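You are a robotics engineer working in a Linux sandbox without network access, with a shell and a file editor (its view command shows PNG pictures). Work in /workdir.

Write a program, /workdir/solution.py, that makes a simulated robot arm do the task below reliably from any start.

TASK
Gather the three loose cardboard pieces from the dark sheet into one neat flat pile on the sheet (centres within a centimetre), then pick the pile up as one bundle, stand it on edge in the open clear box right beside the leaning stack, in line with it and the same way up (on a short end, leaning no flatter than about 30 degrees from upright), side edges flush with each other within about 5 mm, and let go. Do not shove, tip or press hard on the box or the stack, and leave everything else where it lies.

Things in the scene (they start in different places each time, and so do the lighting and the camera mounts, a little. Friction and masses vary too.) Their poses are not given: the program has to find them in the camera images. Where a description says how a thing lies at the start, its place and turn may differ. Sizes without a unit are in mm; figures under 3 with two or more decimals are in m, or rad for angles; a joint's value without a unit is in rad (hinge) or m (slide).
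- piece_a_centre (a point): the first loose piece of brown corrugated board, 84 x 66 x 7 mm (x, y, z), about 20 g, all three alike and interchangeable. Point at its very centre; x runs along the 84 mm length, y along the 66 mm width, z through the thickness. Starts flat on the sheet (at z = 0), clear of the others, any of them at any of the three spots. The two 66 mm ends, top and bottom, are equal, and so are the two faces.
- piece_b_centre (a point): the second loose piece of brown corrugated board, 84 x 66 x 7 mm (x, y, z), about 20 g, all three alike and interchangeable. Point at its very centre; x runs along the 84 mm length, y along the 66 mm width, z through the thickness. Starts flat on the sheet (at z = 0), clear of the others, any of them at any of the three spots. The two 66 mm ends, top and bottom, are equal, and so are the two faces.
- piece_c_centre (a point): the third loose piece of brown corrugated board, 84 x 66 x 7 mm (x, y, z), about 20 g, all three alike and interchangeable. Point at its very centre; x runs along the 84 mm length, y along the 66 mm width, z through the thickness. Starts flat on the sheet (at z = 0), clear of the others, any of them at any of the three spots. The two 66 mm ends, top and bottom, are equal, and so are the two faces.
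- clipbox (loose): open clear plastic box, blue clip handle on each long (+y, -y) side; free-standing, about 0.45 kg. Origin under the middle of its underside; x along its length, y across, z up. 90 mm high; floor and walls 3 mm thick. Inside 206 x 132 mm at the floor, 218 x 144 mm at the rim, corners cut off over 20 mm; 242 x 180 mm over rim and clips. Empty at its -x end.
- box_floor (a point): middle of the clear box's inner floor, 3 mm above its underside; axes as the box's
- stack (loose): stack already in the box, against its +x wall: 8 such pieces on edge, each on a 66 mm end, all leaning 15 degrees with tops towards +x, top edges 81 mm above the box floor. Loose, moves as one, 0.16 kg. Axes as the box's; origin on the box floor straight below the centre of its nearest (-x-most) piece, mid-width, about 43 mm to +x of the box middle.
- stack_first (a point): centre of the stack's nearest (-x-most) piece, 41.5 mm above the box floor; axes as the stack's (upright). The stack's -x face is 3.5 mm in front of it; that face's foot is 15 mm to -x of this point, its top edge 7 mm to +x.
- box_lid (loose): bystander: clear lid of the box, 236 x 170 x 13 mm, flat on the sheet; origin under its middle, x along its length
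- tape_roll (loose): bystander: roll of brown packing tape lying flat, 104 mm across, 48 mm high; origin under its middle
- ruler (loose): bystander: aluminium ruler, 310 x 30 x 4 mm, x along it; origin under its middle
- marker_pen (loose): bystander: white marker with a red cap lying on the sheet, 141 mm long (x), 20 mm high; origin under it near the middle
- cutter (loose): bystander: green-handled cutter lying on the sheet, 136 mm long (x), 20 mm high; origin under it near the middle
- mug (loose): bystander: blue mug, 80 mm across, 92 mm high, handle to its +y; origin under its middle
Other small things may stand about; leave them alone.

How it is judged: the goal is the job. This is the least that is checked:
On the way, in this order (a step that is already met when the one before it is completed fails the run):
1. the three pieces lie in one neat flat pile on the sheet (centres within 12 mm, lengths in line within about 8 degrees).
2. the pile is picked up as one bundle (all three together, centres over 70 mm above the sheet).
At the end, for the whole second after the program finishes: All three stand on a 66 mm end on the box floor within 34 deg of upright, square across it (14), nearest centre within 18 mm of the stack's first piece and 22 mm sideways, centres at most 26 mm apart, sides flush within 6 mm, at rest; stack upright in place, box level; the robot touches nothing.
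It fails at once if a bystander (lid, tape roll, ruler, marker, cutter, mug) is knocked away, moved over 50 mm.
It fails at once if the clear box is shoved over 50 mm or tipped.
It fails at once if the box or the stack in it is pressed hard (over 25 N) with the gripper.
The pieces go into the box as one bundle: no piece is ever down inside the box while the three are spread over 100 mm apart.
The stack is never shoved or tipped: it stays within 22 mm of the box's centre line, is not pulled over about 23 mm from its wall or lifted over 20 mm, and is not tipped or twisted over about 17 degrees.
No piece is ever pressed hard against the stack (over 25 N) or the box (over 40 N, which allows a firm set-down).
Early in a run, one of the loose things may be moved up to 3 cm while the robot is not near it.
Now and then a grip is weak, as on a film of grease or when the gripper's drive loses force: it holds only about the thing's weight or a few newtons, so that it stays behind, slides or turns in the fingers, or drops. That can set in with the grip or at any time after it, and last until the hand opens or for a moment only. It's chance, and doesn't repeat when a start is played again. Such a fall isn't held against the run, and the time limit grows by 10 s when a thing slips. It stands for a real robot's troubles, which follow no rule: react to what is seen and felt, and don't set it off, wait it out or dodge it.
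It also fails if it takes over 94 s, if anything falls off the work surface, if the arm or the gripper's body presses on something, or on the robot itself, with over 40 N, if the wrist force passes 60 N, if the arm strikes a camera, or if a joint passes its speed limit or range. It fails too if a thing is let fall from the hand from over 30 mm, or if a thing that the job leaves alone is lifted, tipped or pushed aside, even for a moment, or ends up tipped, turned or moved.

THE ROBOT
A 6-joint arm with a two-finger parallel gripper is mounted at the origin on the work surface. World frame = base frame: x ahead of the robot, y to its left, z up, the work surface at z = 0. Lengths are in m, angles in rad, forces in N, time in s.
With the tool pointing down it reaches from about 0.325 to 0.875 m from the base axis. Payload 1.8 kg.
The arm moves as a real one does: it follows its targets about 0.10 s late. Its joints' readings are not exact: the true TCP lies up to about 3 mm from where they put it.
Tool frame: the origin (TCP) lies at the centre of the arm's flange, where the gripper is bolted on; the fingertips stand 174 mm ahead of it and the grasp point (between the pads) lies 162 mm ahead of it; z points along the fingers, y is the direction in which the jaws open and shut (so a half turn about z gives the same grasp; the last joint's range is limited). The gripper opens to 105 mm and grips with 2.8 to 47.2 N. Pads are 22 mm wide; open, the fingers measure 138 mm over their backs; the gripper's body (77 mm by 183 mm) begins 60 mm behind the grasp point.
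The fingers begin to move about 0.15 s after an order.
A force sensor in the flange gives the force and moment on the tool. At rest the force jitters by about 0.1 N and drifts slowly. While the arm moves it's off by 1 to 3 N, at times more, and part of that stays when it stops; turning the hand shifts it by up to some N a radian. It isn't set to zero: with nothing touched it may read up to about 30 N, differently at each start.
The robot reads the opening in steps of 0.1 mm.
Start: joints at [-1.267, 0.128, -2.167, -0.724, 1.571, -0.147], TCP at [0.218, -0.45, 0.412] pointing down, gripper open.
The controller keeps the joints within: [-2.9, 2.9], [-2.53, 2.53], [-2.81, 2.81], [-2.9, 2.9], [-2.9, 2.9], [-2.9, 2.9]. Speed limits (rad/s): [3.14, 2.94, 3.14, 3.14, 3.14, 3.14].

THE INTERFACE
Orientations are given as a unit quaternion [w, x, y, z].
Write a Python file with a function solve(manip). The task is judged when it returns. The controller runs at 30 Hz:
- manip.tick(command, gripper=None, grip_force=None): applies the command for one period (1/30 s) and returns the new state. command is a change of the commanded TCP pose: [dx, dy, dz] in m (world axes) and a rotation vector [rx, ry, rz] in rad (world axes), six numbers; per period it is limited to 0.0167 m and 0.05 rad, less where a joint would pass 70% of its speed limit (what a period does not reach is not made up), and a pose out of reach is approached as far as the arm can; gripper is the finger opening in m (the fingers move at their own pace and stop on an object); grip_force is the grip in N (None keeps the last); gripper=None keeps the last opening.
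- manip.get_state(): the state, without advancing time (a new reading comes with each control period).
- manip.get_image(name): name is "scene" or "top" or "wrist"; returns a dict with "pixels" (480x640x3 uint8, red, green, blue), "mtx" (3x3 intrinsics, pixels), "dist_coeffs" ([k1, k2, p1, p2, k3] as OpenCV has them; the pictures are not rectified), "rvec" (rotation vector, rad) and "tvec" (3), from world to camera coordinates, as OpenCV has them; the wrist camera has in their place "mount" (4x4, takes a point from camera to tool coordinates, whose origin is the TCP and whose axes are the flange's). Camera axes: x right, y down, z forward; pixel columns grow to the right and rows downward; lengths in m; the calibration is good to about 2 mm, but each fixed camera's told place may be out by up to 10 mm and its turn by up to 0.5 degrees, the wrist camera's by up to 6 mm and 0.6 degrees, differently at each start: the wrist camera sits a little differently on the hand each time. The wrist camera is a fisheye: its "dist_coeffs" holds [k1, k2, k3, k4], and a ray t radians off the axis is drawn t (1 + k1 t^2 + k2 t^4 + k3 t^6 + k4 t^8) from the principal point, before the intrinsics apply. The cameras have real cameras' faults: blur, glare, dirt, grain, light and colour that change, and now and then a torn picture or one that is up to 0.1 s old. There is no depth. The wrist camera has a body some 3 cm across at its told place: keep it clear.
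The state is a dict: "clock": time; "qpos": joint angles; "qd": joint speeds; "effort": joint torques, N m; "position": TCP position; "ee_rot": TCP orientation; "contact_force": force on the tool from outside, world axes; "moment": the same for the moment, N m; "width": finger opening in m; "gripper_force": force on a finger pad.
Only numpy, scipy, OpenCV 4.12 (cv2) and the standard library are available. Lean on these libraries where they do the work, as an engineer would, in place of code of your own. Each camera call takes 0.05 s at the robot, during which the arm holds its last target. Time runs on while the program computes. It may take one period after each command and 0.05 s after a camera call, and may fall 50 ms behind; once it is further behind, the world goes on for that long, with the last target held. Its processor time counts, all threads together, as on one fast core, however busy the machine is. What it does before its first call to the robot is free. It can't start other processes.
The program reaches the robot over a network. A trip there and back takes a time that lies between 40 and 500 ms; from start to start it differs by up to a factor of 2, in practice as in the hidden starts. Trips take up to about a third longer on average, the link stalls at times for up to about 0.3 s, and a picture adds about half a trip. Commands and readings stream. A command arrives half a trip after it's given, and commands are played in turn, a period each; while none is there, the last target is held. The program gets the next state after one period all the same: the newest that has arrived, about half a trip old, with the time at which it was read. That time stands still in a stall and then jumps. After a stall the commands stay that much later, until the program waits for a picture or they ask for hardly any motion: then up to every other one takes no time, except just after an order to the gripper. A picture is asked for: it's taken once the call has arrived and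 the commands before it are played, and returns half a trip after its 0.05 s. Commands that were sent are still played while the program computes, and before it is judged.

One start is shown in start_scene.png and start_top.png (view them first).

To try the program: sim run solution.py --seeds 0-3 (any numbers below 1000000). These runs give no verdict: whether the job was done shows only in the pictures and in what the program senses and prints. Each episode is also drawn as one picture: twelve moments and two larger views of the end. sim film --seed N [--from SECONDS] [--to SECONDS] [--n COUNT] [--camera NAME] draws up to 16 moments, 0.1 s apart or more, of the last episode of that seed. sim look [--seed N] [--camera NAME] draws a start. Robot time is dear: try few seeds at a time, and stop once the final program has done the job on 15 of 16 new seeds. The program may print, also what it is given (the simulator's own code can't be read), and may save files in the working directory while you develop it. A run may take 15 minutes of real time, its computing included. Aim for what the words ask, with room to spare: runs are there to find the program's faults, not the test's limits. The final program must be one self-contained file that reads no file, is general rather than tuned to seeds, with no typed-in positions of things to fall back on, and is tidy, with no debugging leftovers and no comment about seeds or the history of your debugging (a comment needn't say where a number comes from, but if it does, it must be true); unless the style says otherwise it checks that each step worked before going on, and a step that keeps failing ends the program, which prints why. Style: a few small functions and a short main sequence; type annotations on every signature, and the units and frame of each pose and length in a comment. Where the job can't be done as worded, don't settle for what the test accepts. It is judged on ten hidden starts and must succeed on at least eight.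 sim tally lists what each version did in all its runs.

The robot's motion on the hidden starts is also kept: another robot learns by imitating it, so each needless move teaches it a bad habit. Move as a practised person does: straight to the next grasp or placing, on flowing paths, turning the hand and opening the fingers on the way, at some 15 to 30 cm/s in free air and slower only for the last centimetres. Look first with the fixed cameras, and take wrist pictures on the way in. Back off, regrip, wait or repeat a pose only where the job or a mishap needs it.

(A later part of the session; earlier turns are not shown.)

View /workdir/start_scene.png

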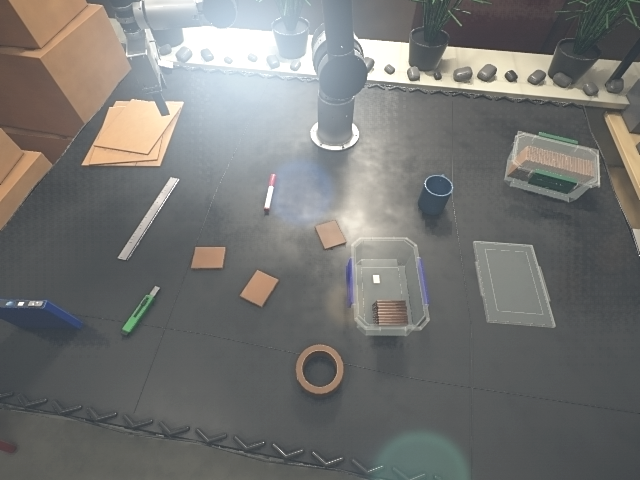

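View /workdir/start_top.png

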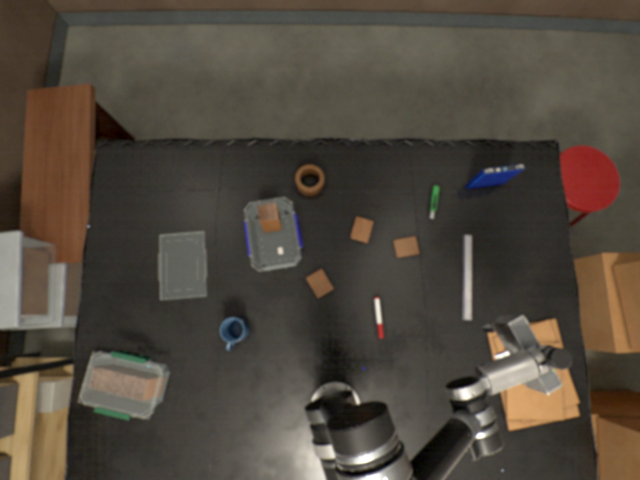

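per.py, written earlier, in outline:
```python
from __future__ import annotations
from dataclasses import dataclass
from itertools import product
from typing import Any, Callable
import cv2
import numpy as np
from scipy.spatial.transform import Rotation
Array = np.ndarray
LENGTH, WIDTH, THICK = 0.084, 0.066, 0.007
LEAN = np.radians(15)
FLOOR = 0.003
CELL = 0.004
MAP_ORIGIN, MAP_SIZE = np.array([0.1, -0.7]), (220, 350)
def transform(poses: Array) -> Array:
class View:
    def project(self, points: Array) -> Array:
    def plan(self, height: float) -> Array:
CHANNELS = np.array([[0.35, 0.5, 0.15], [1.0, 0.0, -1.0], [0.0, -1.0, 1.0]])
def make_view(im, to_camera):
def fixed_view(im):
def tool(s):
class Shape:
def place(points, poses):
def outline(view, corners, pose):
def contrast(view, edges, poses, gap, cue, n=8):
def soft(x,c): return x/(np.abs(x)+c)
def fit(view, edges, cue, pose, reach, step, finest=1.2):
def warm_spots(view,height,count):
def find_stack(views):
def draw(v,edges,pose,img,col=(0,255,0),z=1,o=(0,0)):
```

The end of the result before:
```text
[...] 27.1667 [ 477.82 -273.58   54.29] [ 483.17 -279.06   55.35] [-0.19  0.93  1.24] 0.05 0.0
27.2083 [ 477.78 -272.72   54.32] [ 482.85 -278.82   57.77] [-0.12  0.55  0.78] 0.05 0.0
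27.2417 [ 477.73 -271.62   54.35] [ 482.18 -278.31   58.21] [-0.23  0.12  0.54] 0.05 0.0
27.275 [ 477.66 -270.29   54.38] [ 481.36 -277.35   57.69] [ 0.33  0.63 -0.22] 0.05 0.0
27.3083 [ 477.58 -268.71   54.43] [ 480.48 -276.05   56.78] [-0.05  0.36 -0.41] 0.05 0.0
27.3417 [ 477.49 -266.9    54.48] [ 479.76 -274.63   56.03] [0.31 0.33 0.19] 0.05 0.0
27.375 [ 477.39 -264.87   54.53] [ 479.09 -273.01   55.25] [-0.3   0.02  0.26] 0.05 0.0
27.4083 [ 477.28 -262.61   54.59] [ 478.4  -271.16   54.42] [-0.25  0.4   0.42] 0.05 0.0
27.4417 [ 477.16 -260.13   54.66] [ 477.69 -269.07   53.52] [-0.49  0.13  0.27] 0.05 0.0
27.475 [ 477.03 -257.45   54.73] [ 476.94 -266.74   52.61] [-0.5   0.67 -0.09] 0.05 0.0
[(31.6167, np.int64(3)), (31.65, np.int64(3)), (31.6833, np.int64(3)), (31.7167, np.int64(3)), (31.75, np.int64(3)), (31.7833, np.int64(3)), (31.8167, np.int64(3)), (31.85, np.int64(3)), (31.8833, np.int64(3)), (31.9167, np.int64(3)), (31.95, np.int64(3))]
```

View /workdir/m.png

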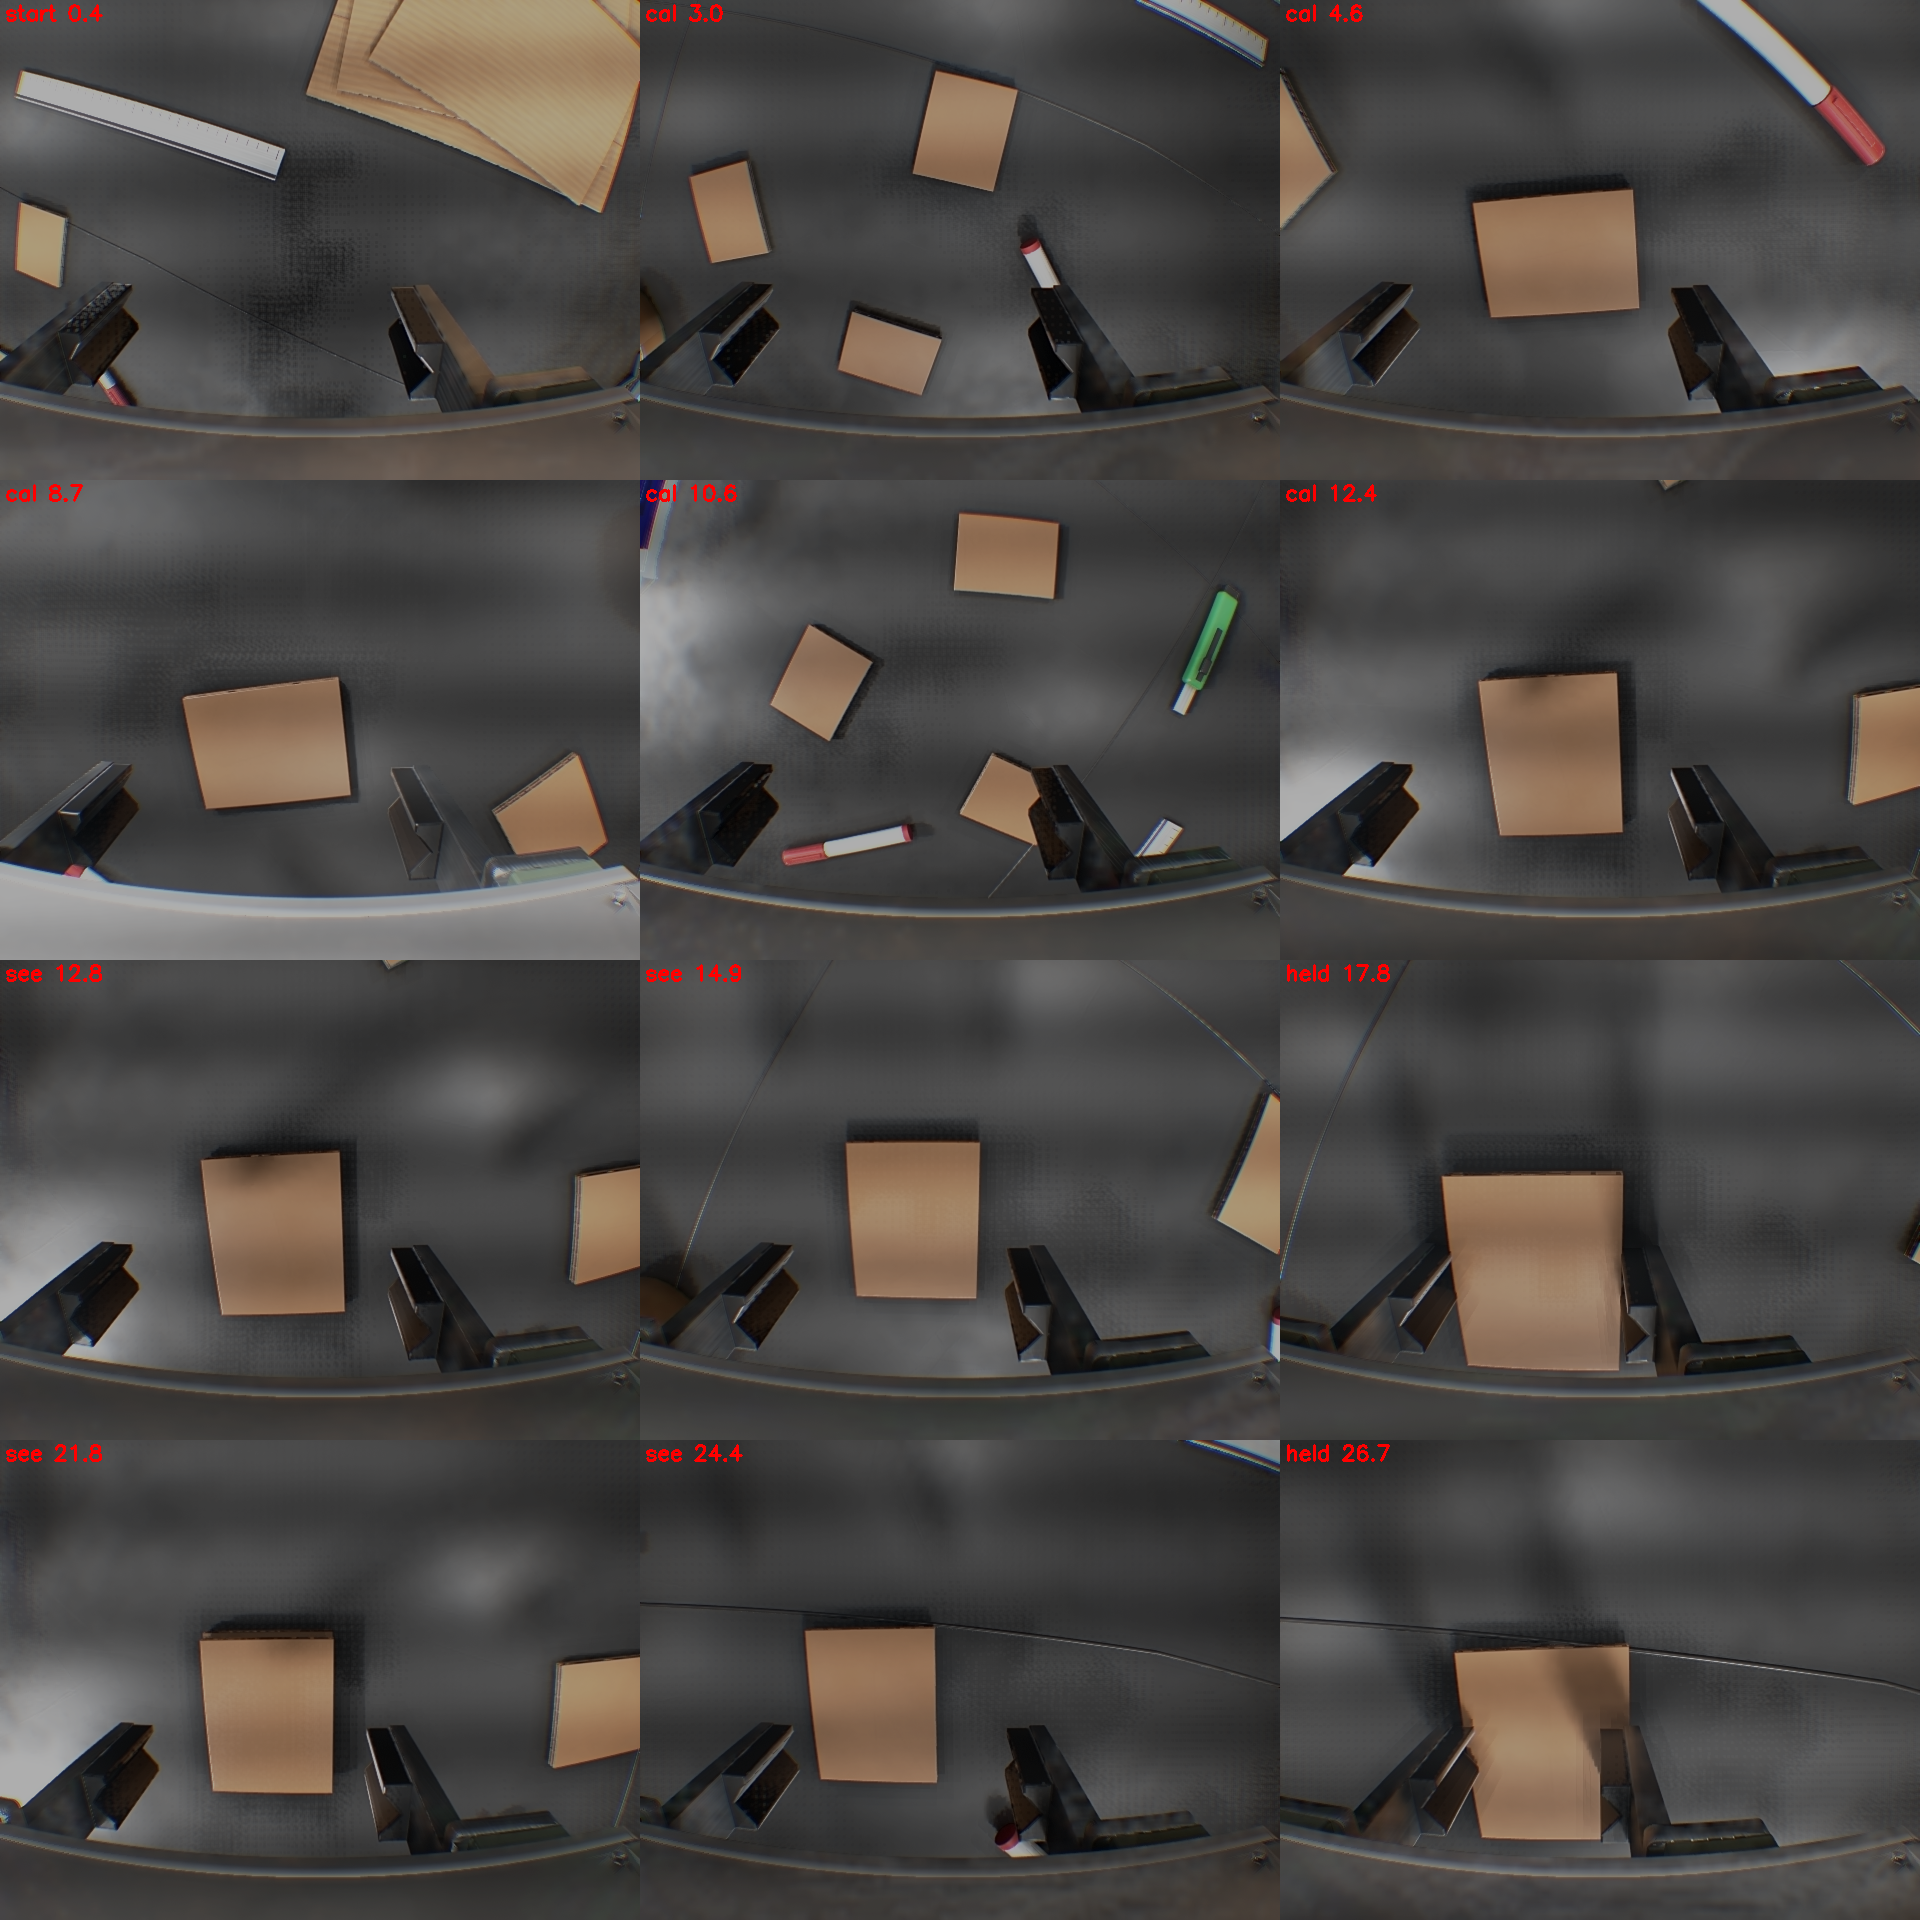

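```bash
cd /workdir; cat > dyn.py <<'E'
from per import *
import pickle
from scipy.optimize import least_squares
np.set_printoptions(precision=2,suppress=True,linewidth=170)
R=Rotation
FLANGE=np.array([[1,0,0,0],[0,-1,0,0],[0,0,-1,.162],[0,0,0,1.]])
def fk(q):
    r1=R.from_euler('z',q[0]);r2=r1*R.from_euler('y',q[1]);r3=r2*R.from_euler('y',-q[2]);r4=r3*R.from_euler('y',q[3]+np.pi)
    r=r4*R.from_euler('z',-q[4])*R.from_euler('y',-q[5])*R.from_matrix([[0,1,0],[0,0,-1],[-1,0,0]])
    p=np.array([0,0,.277])+r1.apply([0,.0731,0])+r2.apply([0,0,.3937])+r3.apply([0,0,.3212])+r4.apply([0,0,-.2037])+r.apply([0,0,.0422])
    return p,r
def ik(T,q):
    def f(q):
        p,r=fk(q); return np.r_[p-T[:3,3],(r*R.from_matrix(T[:3,:3]).inv()).as_rotvec()]
    return least_squares(f,q,method='lm').x
if __name__=='__main__':
    log,ims=pickle.load(open('data/p2.pkl','rb'))
    log=log[:880]
    t=np.array([l[1]['clock'] for l in log]);Q=np.array([l[1]['qpos'] for l in log]);C=np.array([ik(transform(l[0])@FLANGE,l[1]['qpos']) for l in log])
    img=np.full((1500,1900,3),255,'u1')
    for j in range(6):
        best=min((np.std(np.interp(t-d,t,C[:,j])-Q[:,j]),d) for d in np.arange(0,.4,.005)); print(j,best)
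        e=Q[:,j]-np.interp(t-.175,t,C[:,j]); v=np.gradient(C[:,j])*30
        for y,c in((e*5000,(0,0,255)),(v*50,(200,100,0)),(0*t,(0,0,0))):
            cv2.polylines(img,[np.c_[t*60,125+250*j-y].astype('i4')],0,c,1,cv2.LINE_AA)
    cv2.imwrite('m.png',img)
E
python dyn.py
cat > cal.py <<'E'
from per import *
import pickle
from scipy.optimize import least_squares
np.set_printoptions(precision=2,suppress=True,linewidth=170)
log,ims=pickle.load(open('data/p2.pkl','rb'))
P=np.array([[0.468,-0.063,.007,0.05,0],[0.652,-0.136,.007,-1.035,0]])
obs=[]
for k,js in {1:(0,1),2:(0,),3:(0,),4:(0,1),5:(0,),6:(0,),7:(1,)}.items():
    _,im,st=ims[k]; M=np.array(im['mount']); v=make_view(im,np.linalg.inv(tool(st)@M))
    for j in js:
        q,sc,sd=fit(v,outline(v,PIECE,P[j]),piece_cue,P[j],[.015,.015,0,.1,0],.003)
        q,sc,sd=fit(v,outline(v,PIECE,q),piece_cue,q,[.002,.002,.006,.01,0],.001)
        print(k,j,q*[1e3,1e3,1e3,57,1],sd); obs.append((tool(st),j,v.project(place(PIECE,q))))
def corr(x):
    T=np.eye(4);T[:3,:3]=Rotation.from_rotvec(x[3:6]).as_matrix()@M[:3,:3];T[:3,3]=M[:3,3]+x[:3];return T
def f(x):
    r=[]
    for T,j,uv in obs:
        v.to_camera=np.linalg.inv(T@corr(x)); r.append((v.project(place(PIECE,P[j]+np.r_[x[6+3*j:8+3*j],0,x[8+3*j],0]))-uv).ravel())
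    return np.concatenate(r+[x[:3]/.01,x[3:6]/.015]).astype(float)
s=least_squares(lambda x:f(x-1),np.ones(12),diff_step=1e-4); x=s.x-1
print(x[:3]*1e3,np.degrees(x[3:6]),x[6:]*1e3,np.std(s.fun), np.sqrt(np.diag(np.linalg.inv(s.jac.T@s.jac)))*1e3*np.std(s.fun))
Mt=corr(x); np.save('data/M12.npy',Mt)
out=[]
for k in (0,3):
    v=make_view(ims[k][1],np.linalg.inv(Mt)); w=ims[k][2]['width']/2; row=[]
    for sgn,x0 in((-1,130),(1,455)):
        big=cv2.resize(((v.px[315:425,x0:x0+110,::-1]/160.).clip(0,1)**.5*255).astype('u1'),None,fx=8,fy=8,interpolation=cv2.INTER_CUBIC)
        for u in v.project(np.array([[a,sgn*(w+b),z] for a in(-.011,.011) for b in (0,.0165) for z in (.174,.150)])):
            cv2.circle(big,tuple(((u-[x0,315]+.5)*8).astype(int)),4,(0,0,255),-1)
        row.append(big)
    out.append(np.hstack(row))
cv2.imwrite('m2.png',np.vstack(out))
E
python cal.py
```

View /workdir/m.png

View /workdir/m2.png

```text
0 (np.float64(0.004315131459103726), np.float64(0.145))
1 (np.float64(0.004438496653720277), np.float64(0.16))
2 (np.float64(0.006901176345725664), np.float64(0.18))
3 (np.float64(0.007856616927704991), np.float64(0.155))
4 (np.float64(0.001471896922702308), np.float64(0.28))
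5 (np.float64(0.011014349233807768), np.float64(0.145))
1 0 [470.88 -63.62  10.12   2.85   0.  ] [0.71 0.7  0.76 0.75]
1 1 [ 653.25 -138.81   12.62  -59.08    0.  ] [0.76 0.66 0.73 0.68]
2 0 [466.88 -64.75  11.38   2.72   0.  ] [0.73 0.75 0.74 0.74]
3 0 [468.25 -61.25  12.31   2.58   0.  ] [0.74 0.72 0.72 0.77]
4 0 [471.94 -63.38  13.88   2.58   0.  ] [0.78 0.74 0.71 0.75]
4 1 [ 653.25 -137.     13.25  -59.26    0.  ] [0.76 0.75 0.76 0.7 ]
5 0 [469.19 -63.88  11.69   2.72   0.  ] [0.73 0.72 0.69 0.77]
6 0 [469.   -64.34  11.06   2.58   0.  ] [0.74 0.73 0.65 0.77]
7 1 [ 651.72 -137.5    11.69  -59.08    0.  ] [0.75 0.72 0.72 0.73]
[-1.43 -2.62  4.49] [-0.19  0.05 -0.91] [-0.29 -0.37 11.91 -0.17  0.6  13.28] 0.6450378348475493 [0.28 0.24 0.25 0.86 1.08 1.3  0.1  0.09 1.98 0.15 0.18 2.62]
```

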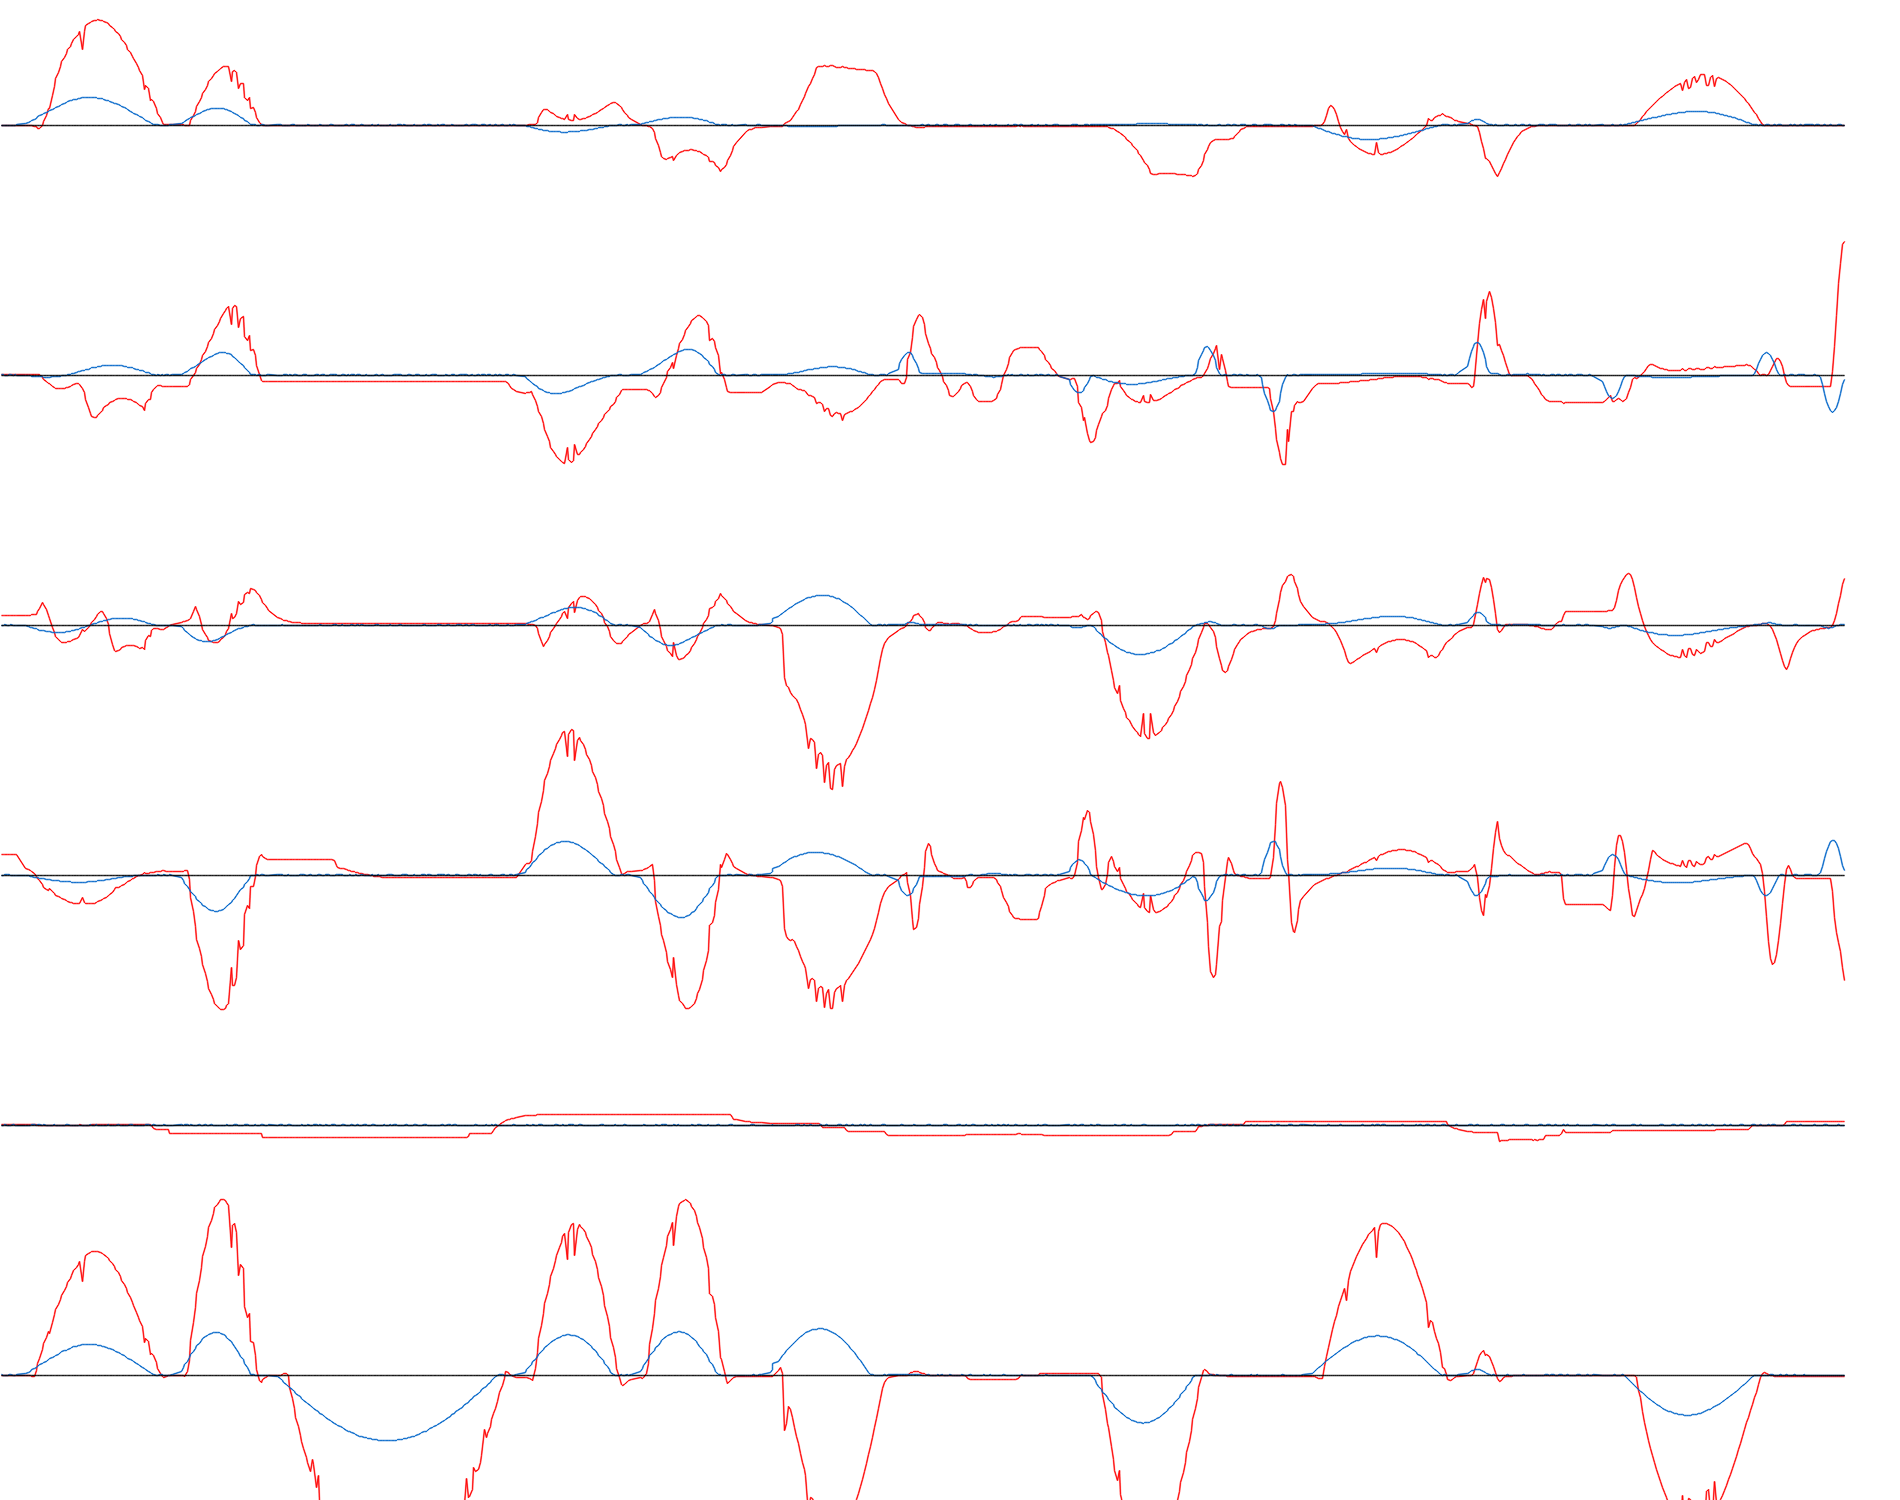

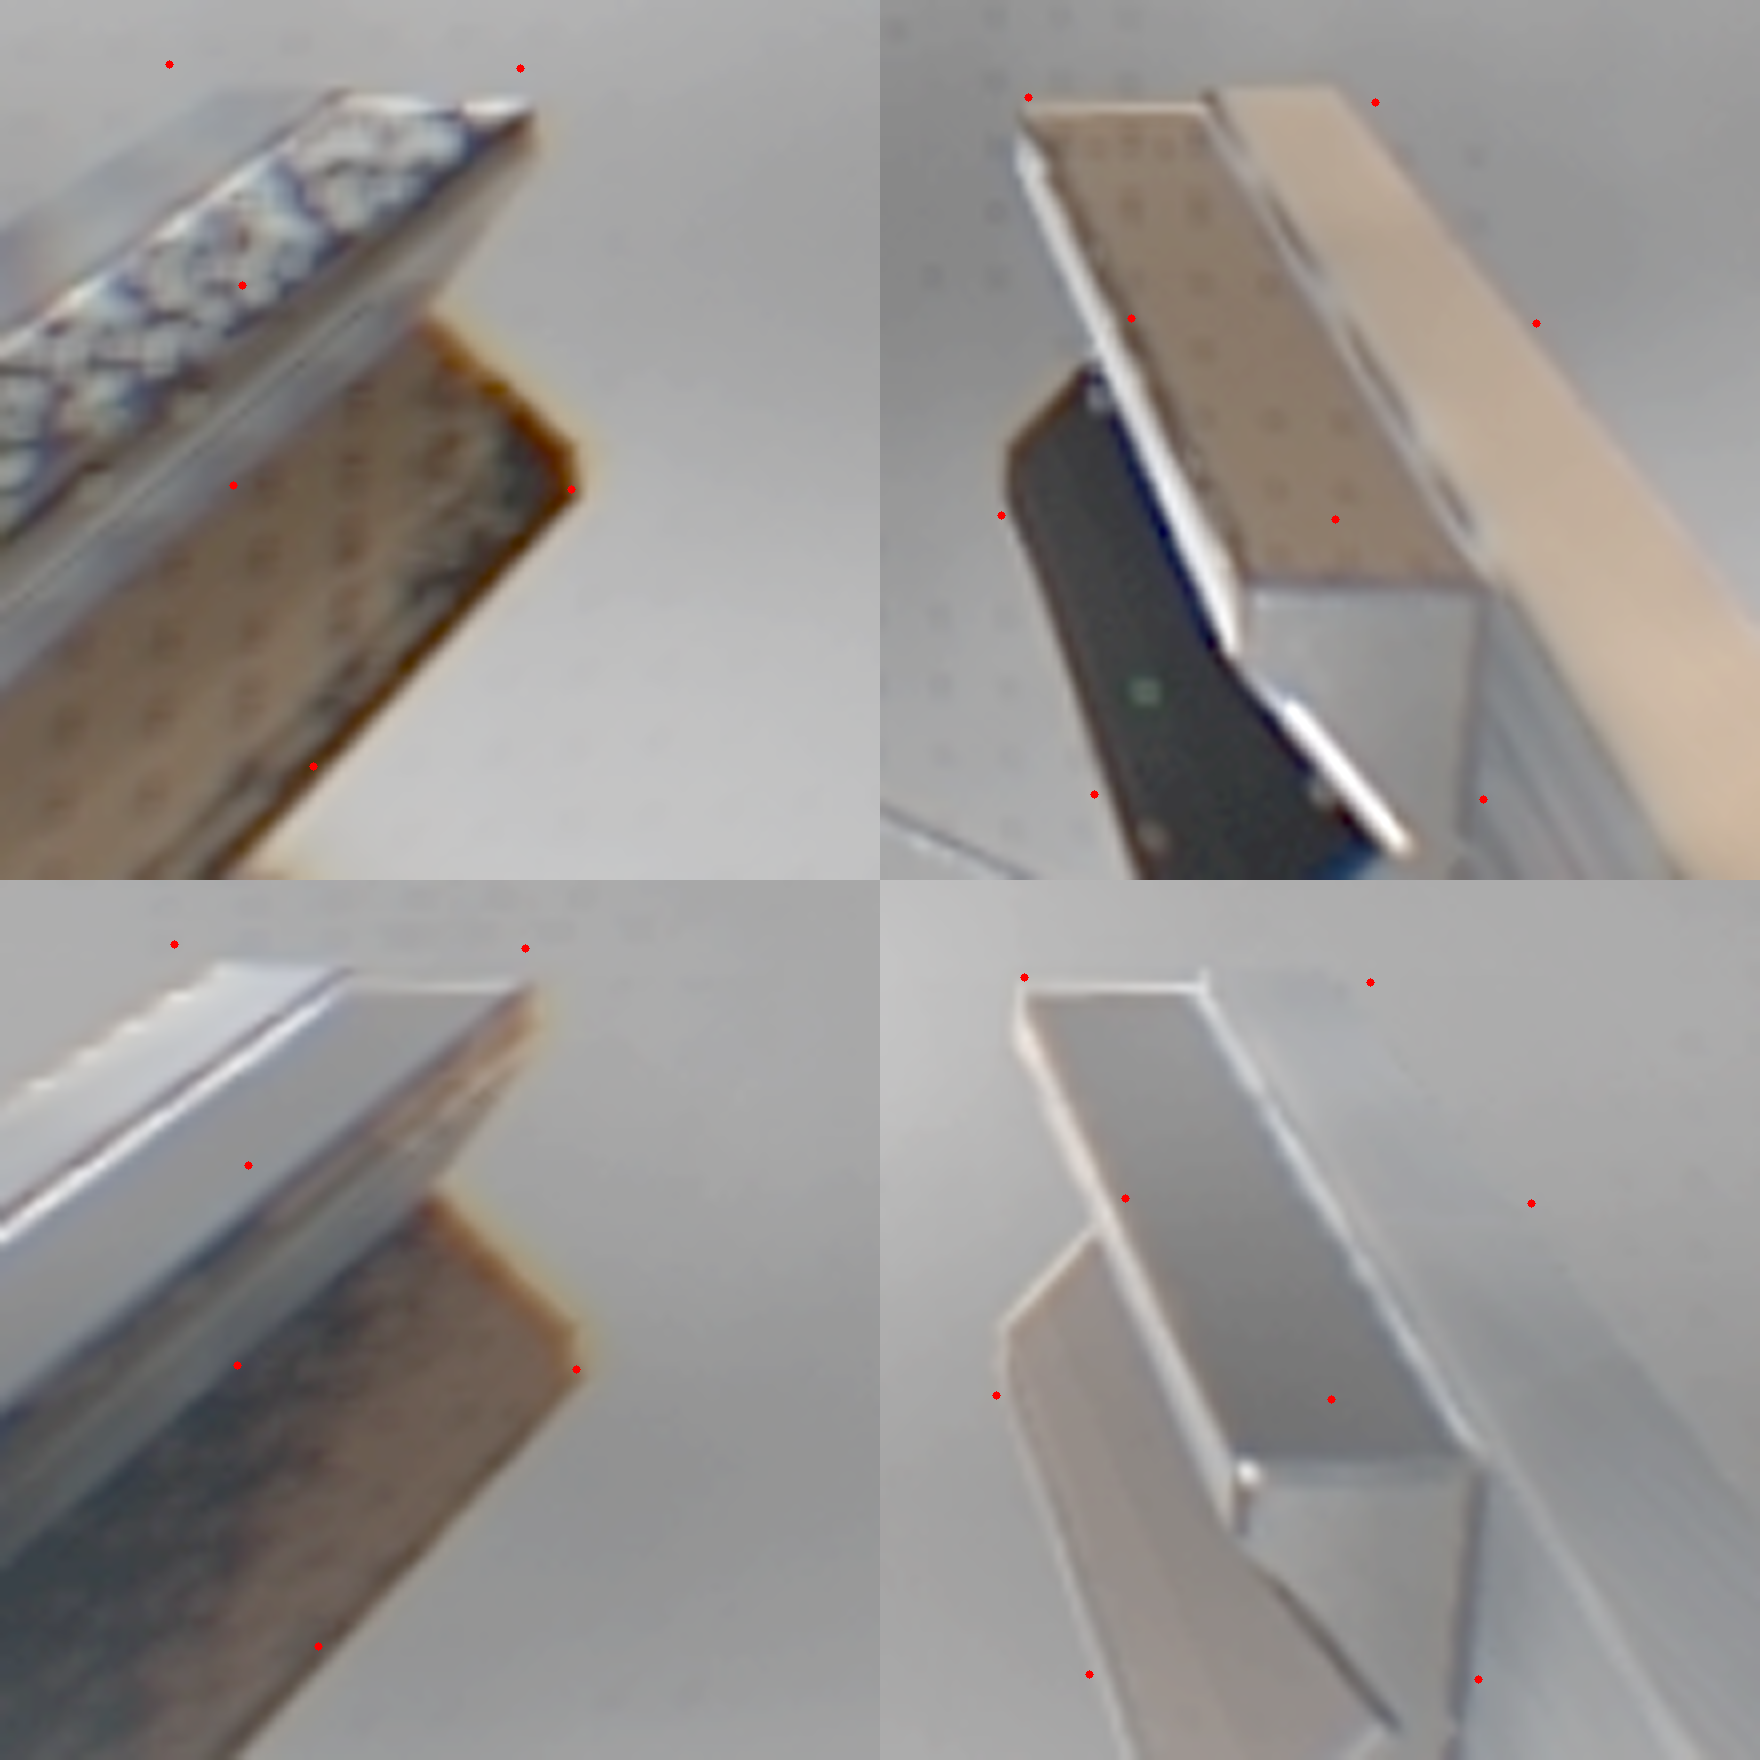

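```bash
cd /workdir; cat > t2.py <<'E'
from per import *
import pickle,time
np.set_printoptions(precision=2,suppress=True,linewidth=170)
PAD=np.array([[[10.3,0,173],[10.3,8.5,173]],[[8,0,160],[8,0,173]],[[-8,0,173],[-4.5,3.5,173]],[[-10.3,0,145],[-10.3,0,173]]])/1000
def fingers(w):
    r=PAD+[0,w/2,0]; return np.concatenate([r,(r*[1,-1,1])[:,::-1]])
cue=lambda b,w: soft(np.abs(b)-.3*b,15)
tiles=[]
def cal(im,st,show=True):
    v=make_view(im,np.linalg.inv(im['mount'])); e=fingers(st['width'])
    t=time.process_time()
    q,sc,sd=fit(v,e,cue,np.zeros(5),[.007,.007,.007,0,0],.001)
    q,sc,sd=fit(v,e,cue,q,[.0005,.0005,.001,.012,0],.0004)
    print(q*[1e3,1e3,1e3,57,1],round(sc,2),sd,round(time.process_time()-t,3))
    if show:
        img=cv2.resize(v.px[300:440,110:570,::-1],None,fx=2,fy=2); draw(v,e,q,img,z=2,o=(110,300)); tiles.append(img)
for s in range(16):
    _,im,st=pickle.load(open(f'data/s_{s}.pkl','rb'))[2]; cal(im,st)
log,ims=pickle.load(open('data/p2.pkl','rb'))
for k in (0,1,2,3,4,5,7,10): cal(*ims[k][1:],False)
import glob
log,ims=pickle.load(open(glob.glob('data/probe*')[0],'rb'))
for k in range(2,8): cal(*ims[k][1:],False)
cv2.imwrite('m.png',np.vstack([np.hstack(tiles[i:i+2]) for i in range(0,16,2)]))
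tiles=[]
for s in range(16):
    ims=pickle.load(open(f'data/s_{s}.pkl','rb')); V=[fixed_view(i[1]) for i in ims[:2]]
    ev=[]
    for v in V:
        p=v.plan(.015); u=np.clip(p+[0,128,128],0,255).astype('u1'); d=u.astype('f4')-cv2.medianBlur(u,41)
        ev.append((np.hypot(d[...,1],d[...,2]),d[...,0]))
    k=np.ones((7,7)); 
    c=np.maximum(ev[0][0],ev[1][0])>35
    e=[np.maximum(a/15,b/25) for a,b in ev]
    b=((e[0]>1)&(cv2.dilate(e[1],k)>1))|((e[1]>1)&(cv2.dilate(e[0],k)>1))
    m=np.stack([c,b,b],-1).astype('u1')*255
    tiles.append(cv2.resize(m.transpose(1,0,2)[::-1,::-1][:200,50:290],None,fx=2,fy=2,interpolation=0))
cv2.imwrite('m2.png',np.vstack([np.hstack(tiles[i:i+4]) for i in range(0,16,4)]))
E
OMP_NUM_THREADS=1 python t2.py
```

View /workdir/m2.png

```text
[-4.    3.19 -1.09  0.    0.  ] 0.78 [0.82 0.84 0.82 0.86 0.5  0.79 0.69 0.84] 0.023
[-3.69 -2.12  0.16  0.    0.  ] 0.66 [0.56 0.79 0.4  0.77 0.75 0.39 0.73 0.74] 0.022
[-5.16  2.33  1.91  0.43  0.  ] 0.7 [0.69 0.68 0.72 0.78 0.54 0.73 0.5  0.81] 0.021
[-0.5   1.44 -2.19  0.    0.  ] 0.77 [0.81 0.83 0.8  0.85 0.65 0.74 0.54 0.84] 0.021
[ 0.16  1.4   5.47 -0.14  0.  ] 0.81 [0.81 0.84 0.84 0.87 0.86 0.75 0.6  0.86] 0.022
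[3.4  2.95 3.06 0.43 0.  ] 0.7 [0.67 0.74 0.69 0.82 0.57 0.64 0.61 0.74] 0.022
[-1.49  3.15 -3.53 -0.29  0.  ] 0.67 [0.66 0.74 0.72 0.77 0.64 0.48 0.59 0.72] 0.023
[-1.3  -0.29 -0.88 -0.29  0.  ] 0.7 [0.77 0.75 0.77 0.81 0.49 0.69 0.44 0.76] 0.022
[-2.27 -0.51 -0.06  0.71  0.  ] 0.72 [0.73 0.74 0.75 0.8  0.66 0.7  0.54 0.78] 0.022
[-0.81  3.85 -0.62  0.14  0.  ] 0.73 [0.77 0.78 0.8  0.88 0.61 0.7  0.52 0.73] 0.024
[-4.34 -2.54  3.34 -0.14  0.  ] 0.78 [0.82 0.82 0.81 0.86 0.71 0.74 0.58 0.82] 0.021
[-5.54  3.35  2.91  0.29  0.  ] 0.76 [0.73 0.76 0.82 0.88 0.64 0.72 0.67 0.82] 0.021
[ 0.56  0.91 -2.72  0.14  0.  ] 0.68 [0.6  0.62 0.63 0.68 0.64 0.6  0.77 0.82] 0.02
[-1.23  4.56 -1.25  0.14  0.  ] 0.79 [0.81 0.87 0.88 0.91 0.75 0.57 0.72 0.77] 0.02
[-3.4   2.59 -0.47 -0.14  0.  ] 0.71 [0.7  0.8  0.77 0.83 0.59 0.62 0.57 0.74] 0.021
[-0.53 -4.1  -2.75 -0.14  0.  ] 0.75 [0.75 0.79 0.82 0.86 0.71 0.47 0.75 0.8 ] 0.021
[ 0.46  0.91 -2.56  0.14  0.  ] 0.67 [0.6  0.59 0.61 0.69 0.68 0.53 0.75 0.82] 0.022
[ 1.38  0.91 -3.28  0.14  0.  ] 0.77 [0.8  0.74 0.8  0.85 0.71 0.7  0.72 0.81] 0.021
[ 1.34  0.88 -3.44  0.14  0.  ] 0.74 [0.78 0.67 0.75 0.83 0.72 0.66 0.55 0.81] 0.021
[ 1.44  1.31 -4.37  0.    0.  ] 0.56 [0.53 0.69 0.53 0.53 0.51 0.38 0.58 0.68] 0.022
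[ 0.81  1.1  -2.81  0.14  0.  ] 0.75 [0.69 0.82 0.8  0.85 0.78 0.52 0.75 0.76] 0.022
[ 1.    1.54 -2.81  0.14  0.  ] 0.74 [0.71 0.87 0.41 0.77 0.84 0.53 0.82 0.84] 0.022
[ 1.27  1.06 -3.59  0.14  0.  ] 0.71 [0.74 0.64 0.59 0.77 0.75 0.71 0.63 0.77] 0.02
[ 1.38  0.81 -3.28  0.    0.  ] 0.69 [0.61 0.7  0.73 0.66 0.66 0.7  0.57 0.8 ] 0.021
[-4.    3.19 -1.09  0.    0.  ] 0.78 [0.82 0.84 0.82 0.86 0.5  0.79 0.69 0.84] 0.022
[-3.9   3.17 -1.56 -0.43  0.  ] 0.74 [0.78 0.65 0.72 0.74 0.78 0.71 0.71 0.78] 0.021
[-3.96  3.21 -1.5  -0.29  0.  ] 0.81 [0.77 0.85 0.77 0.86 0.8  0.81 0.75 0.82] 0.021
[-3.73  3.26 -2.06 -0.43  0.  ] 0.82 [0.83 0.86 0.61 0.84 0.8  0.81 0.82 0.87] 0.019
[-3.75  3.44 -2.03  0.    0.  ] 0.81 [0.83 0.85 0.69 0.81 0.79 0.8  0.8  0.85] 0.021
[-4.12  3.62 -1.72  0.    0.  ] 0.79 [0.81 0.86 0.56 0.85 0.79 0.76 0.8  0.83] 0.02
```

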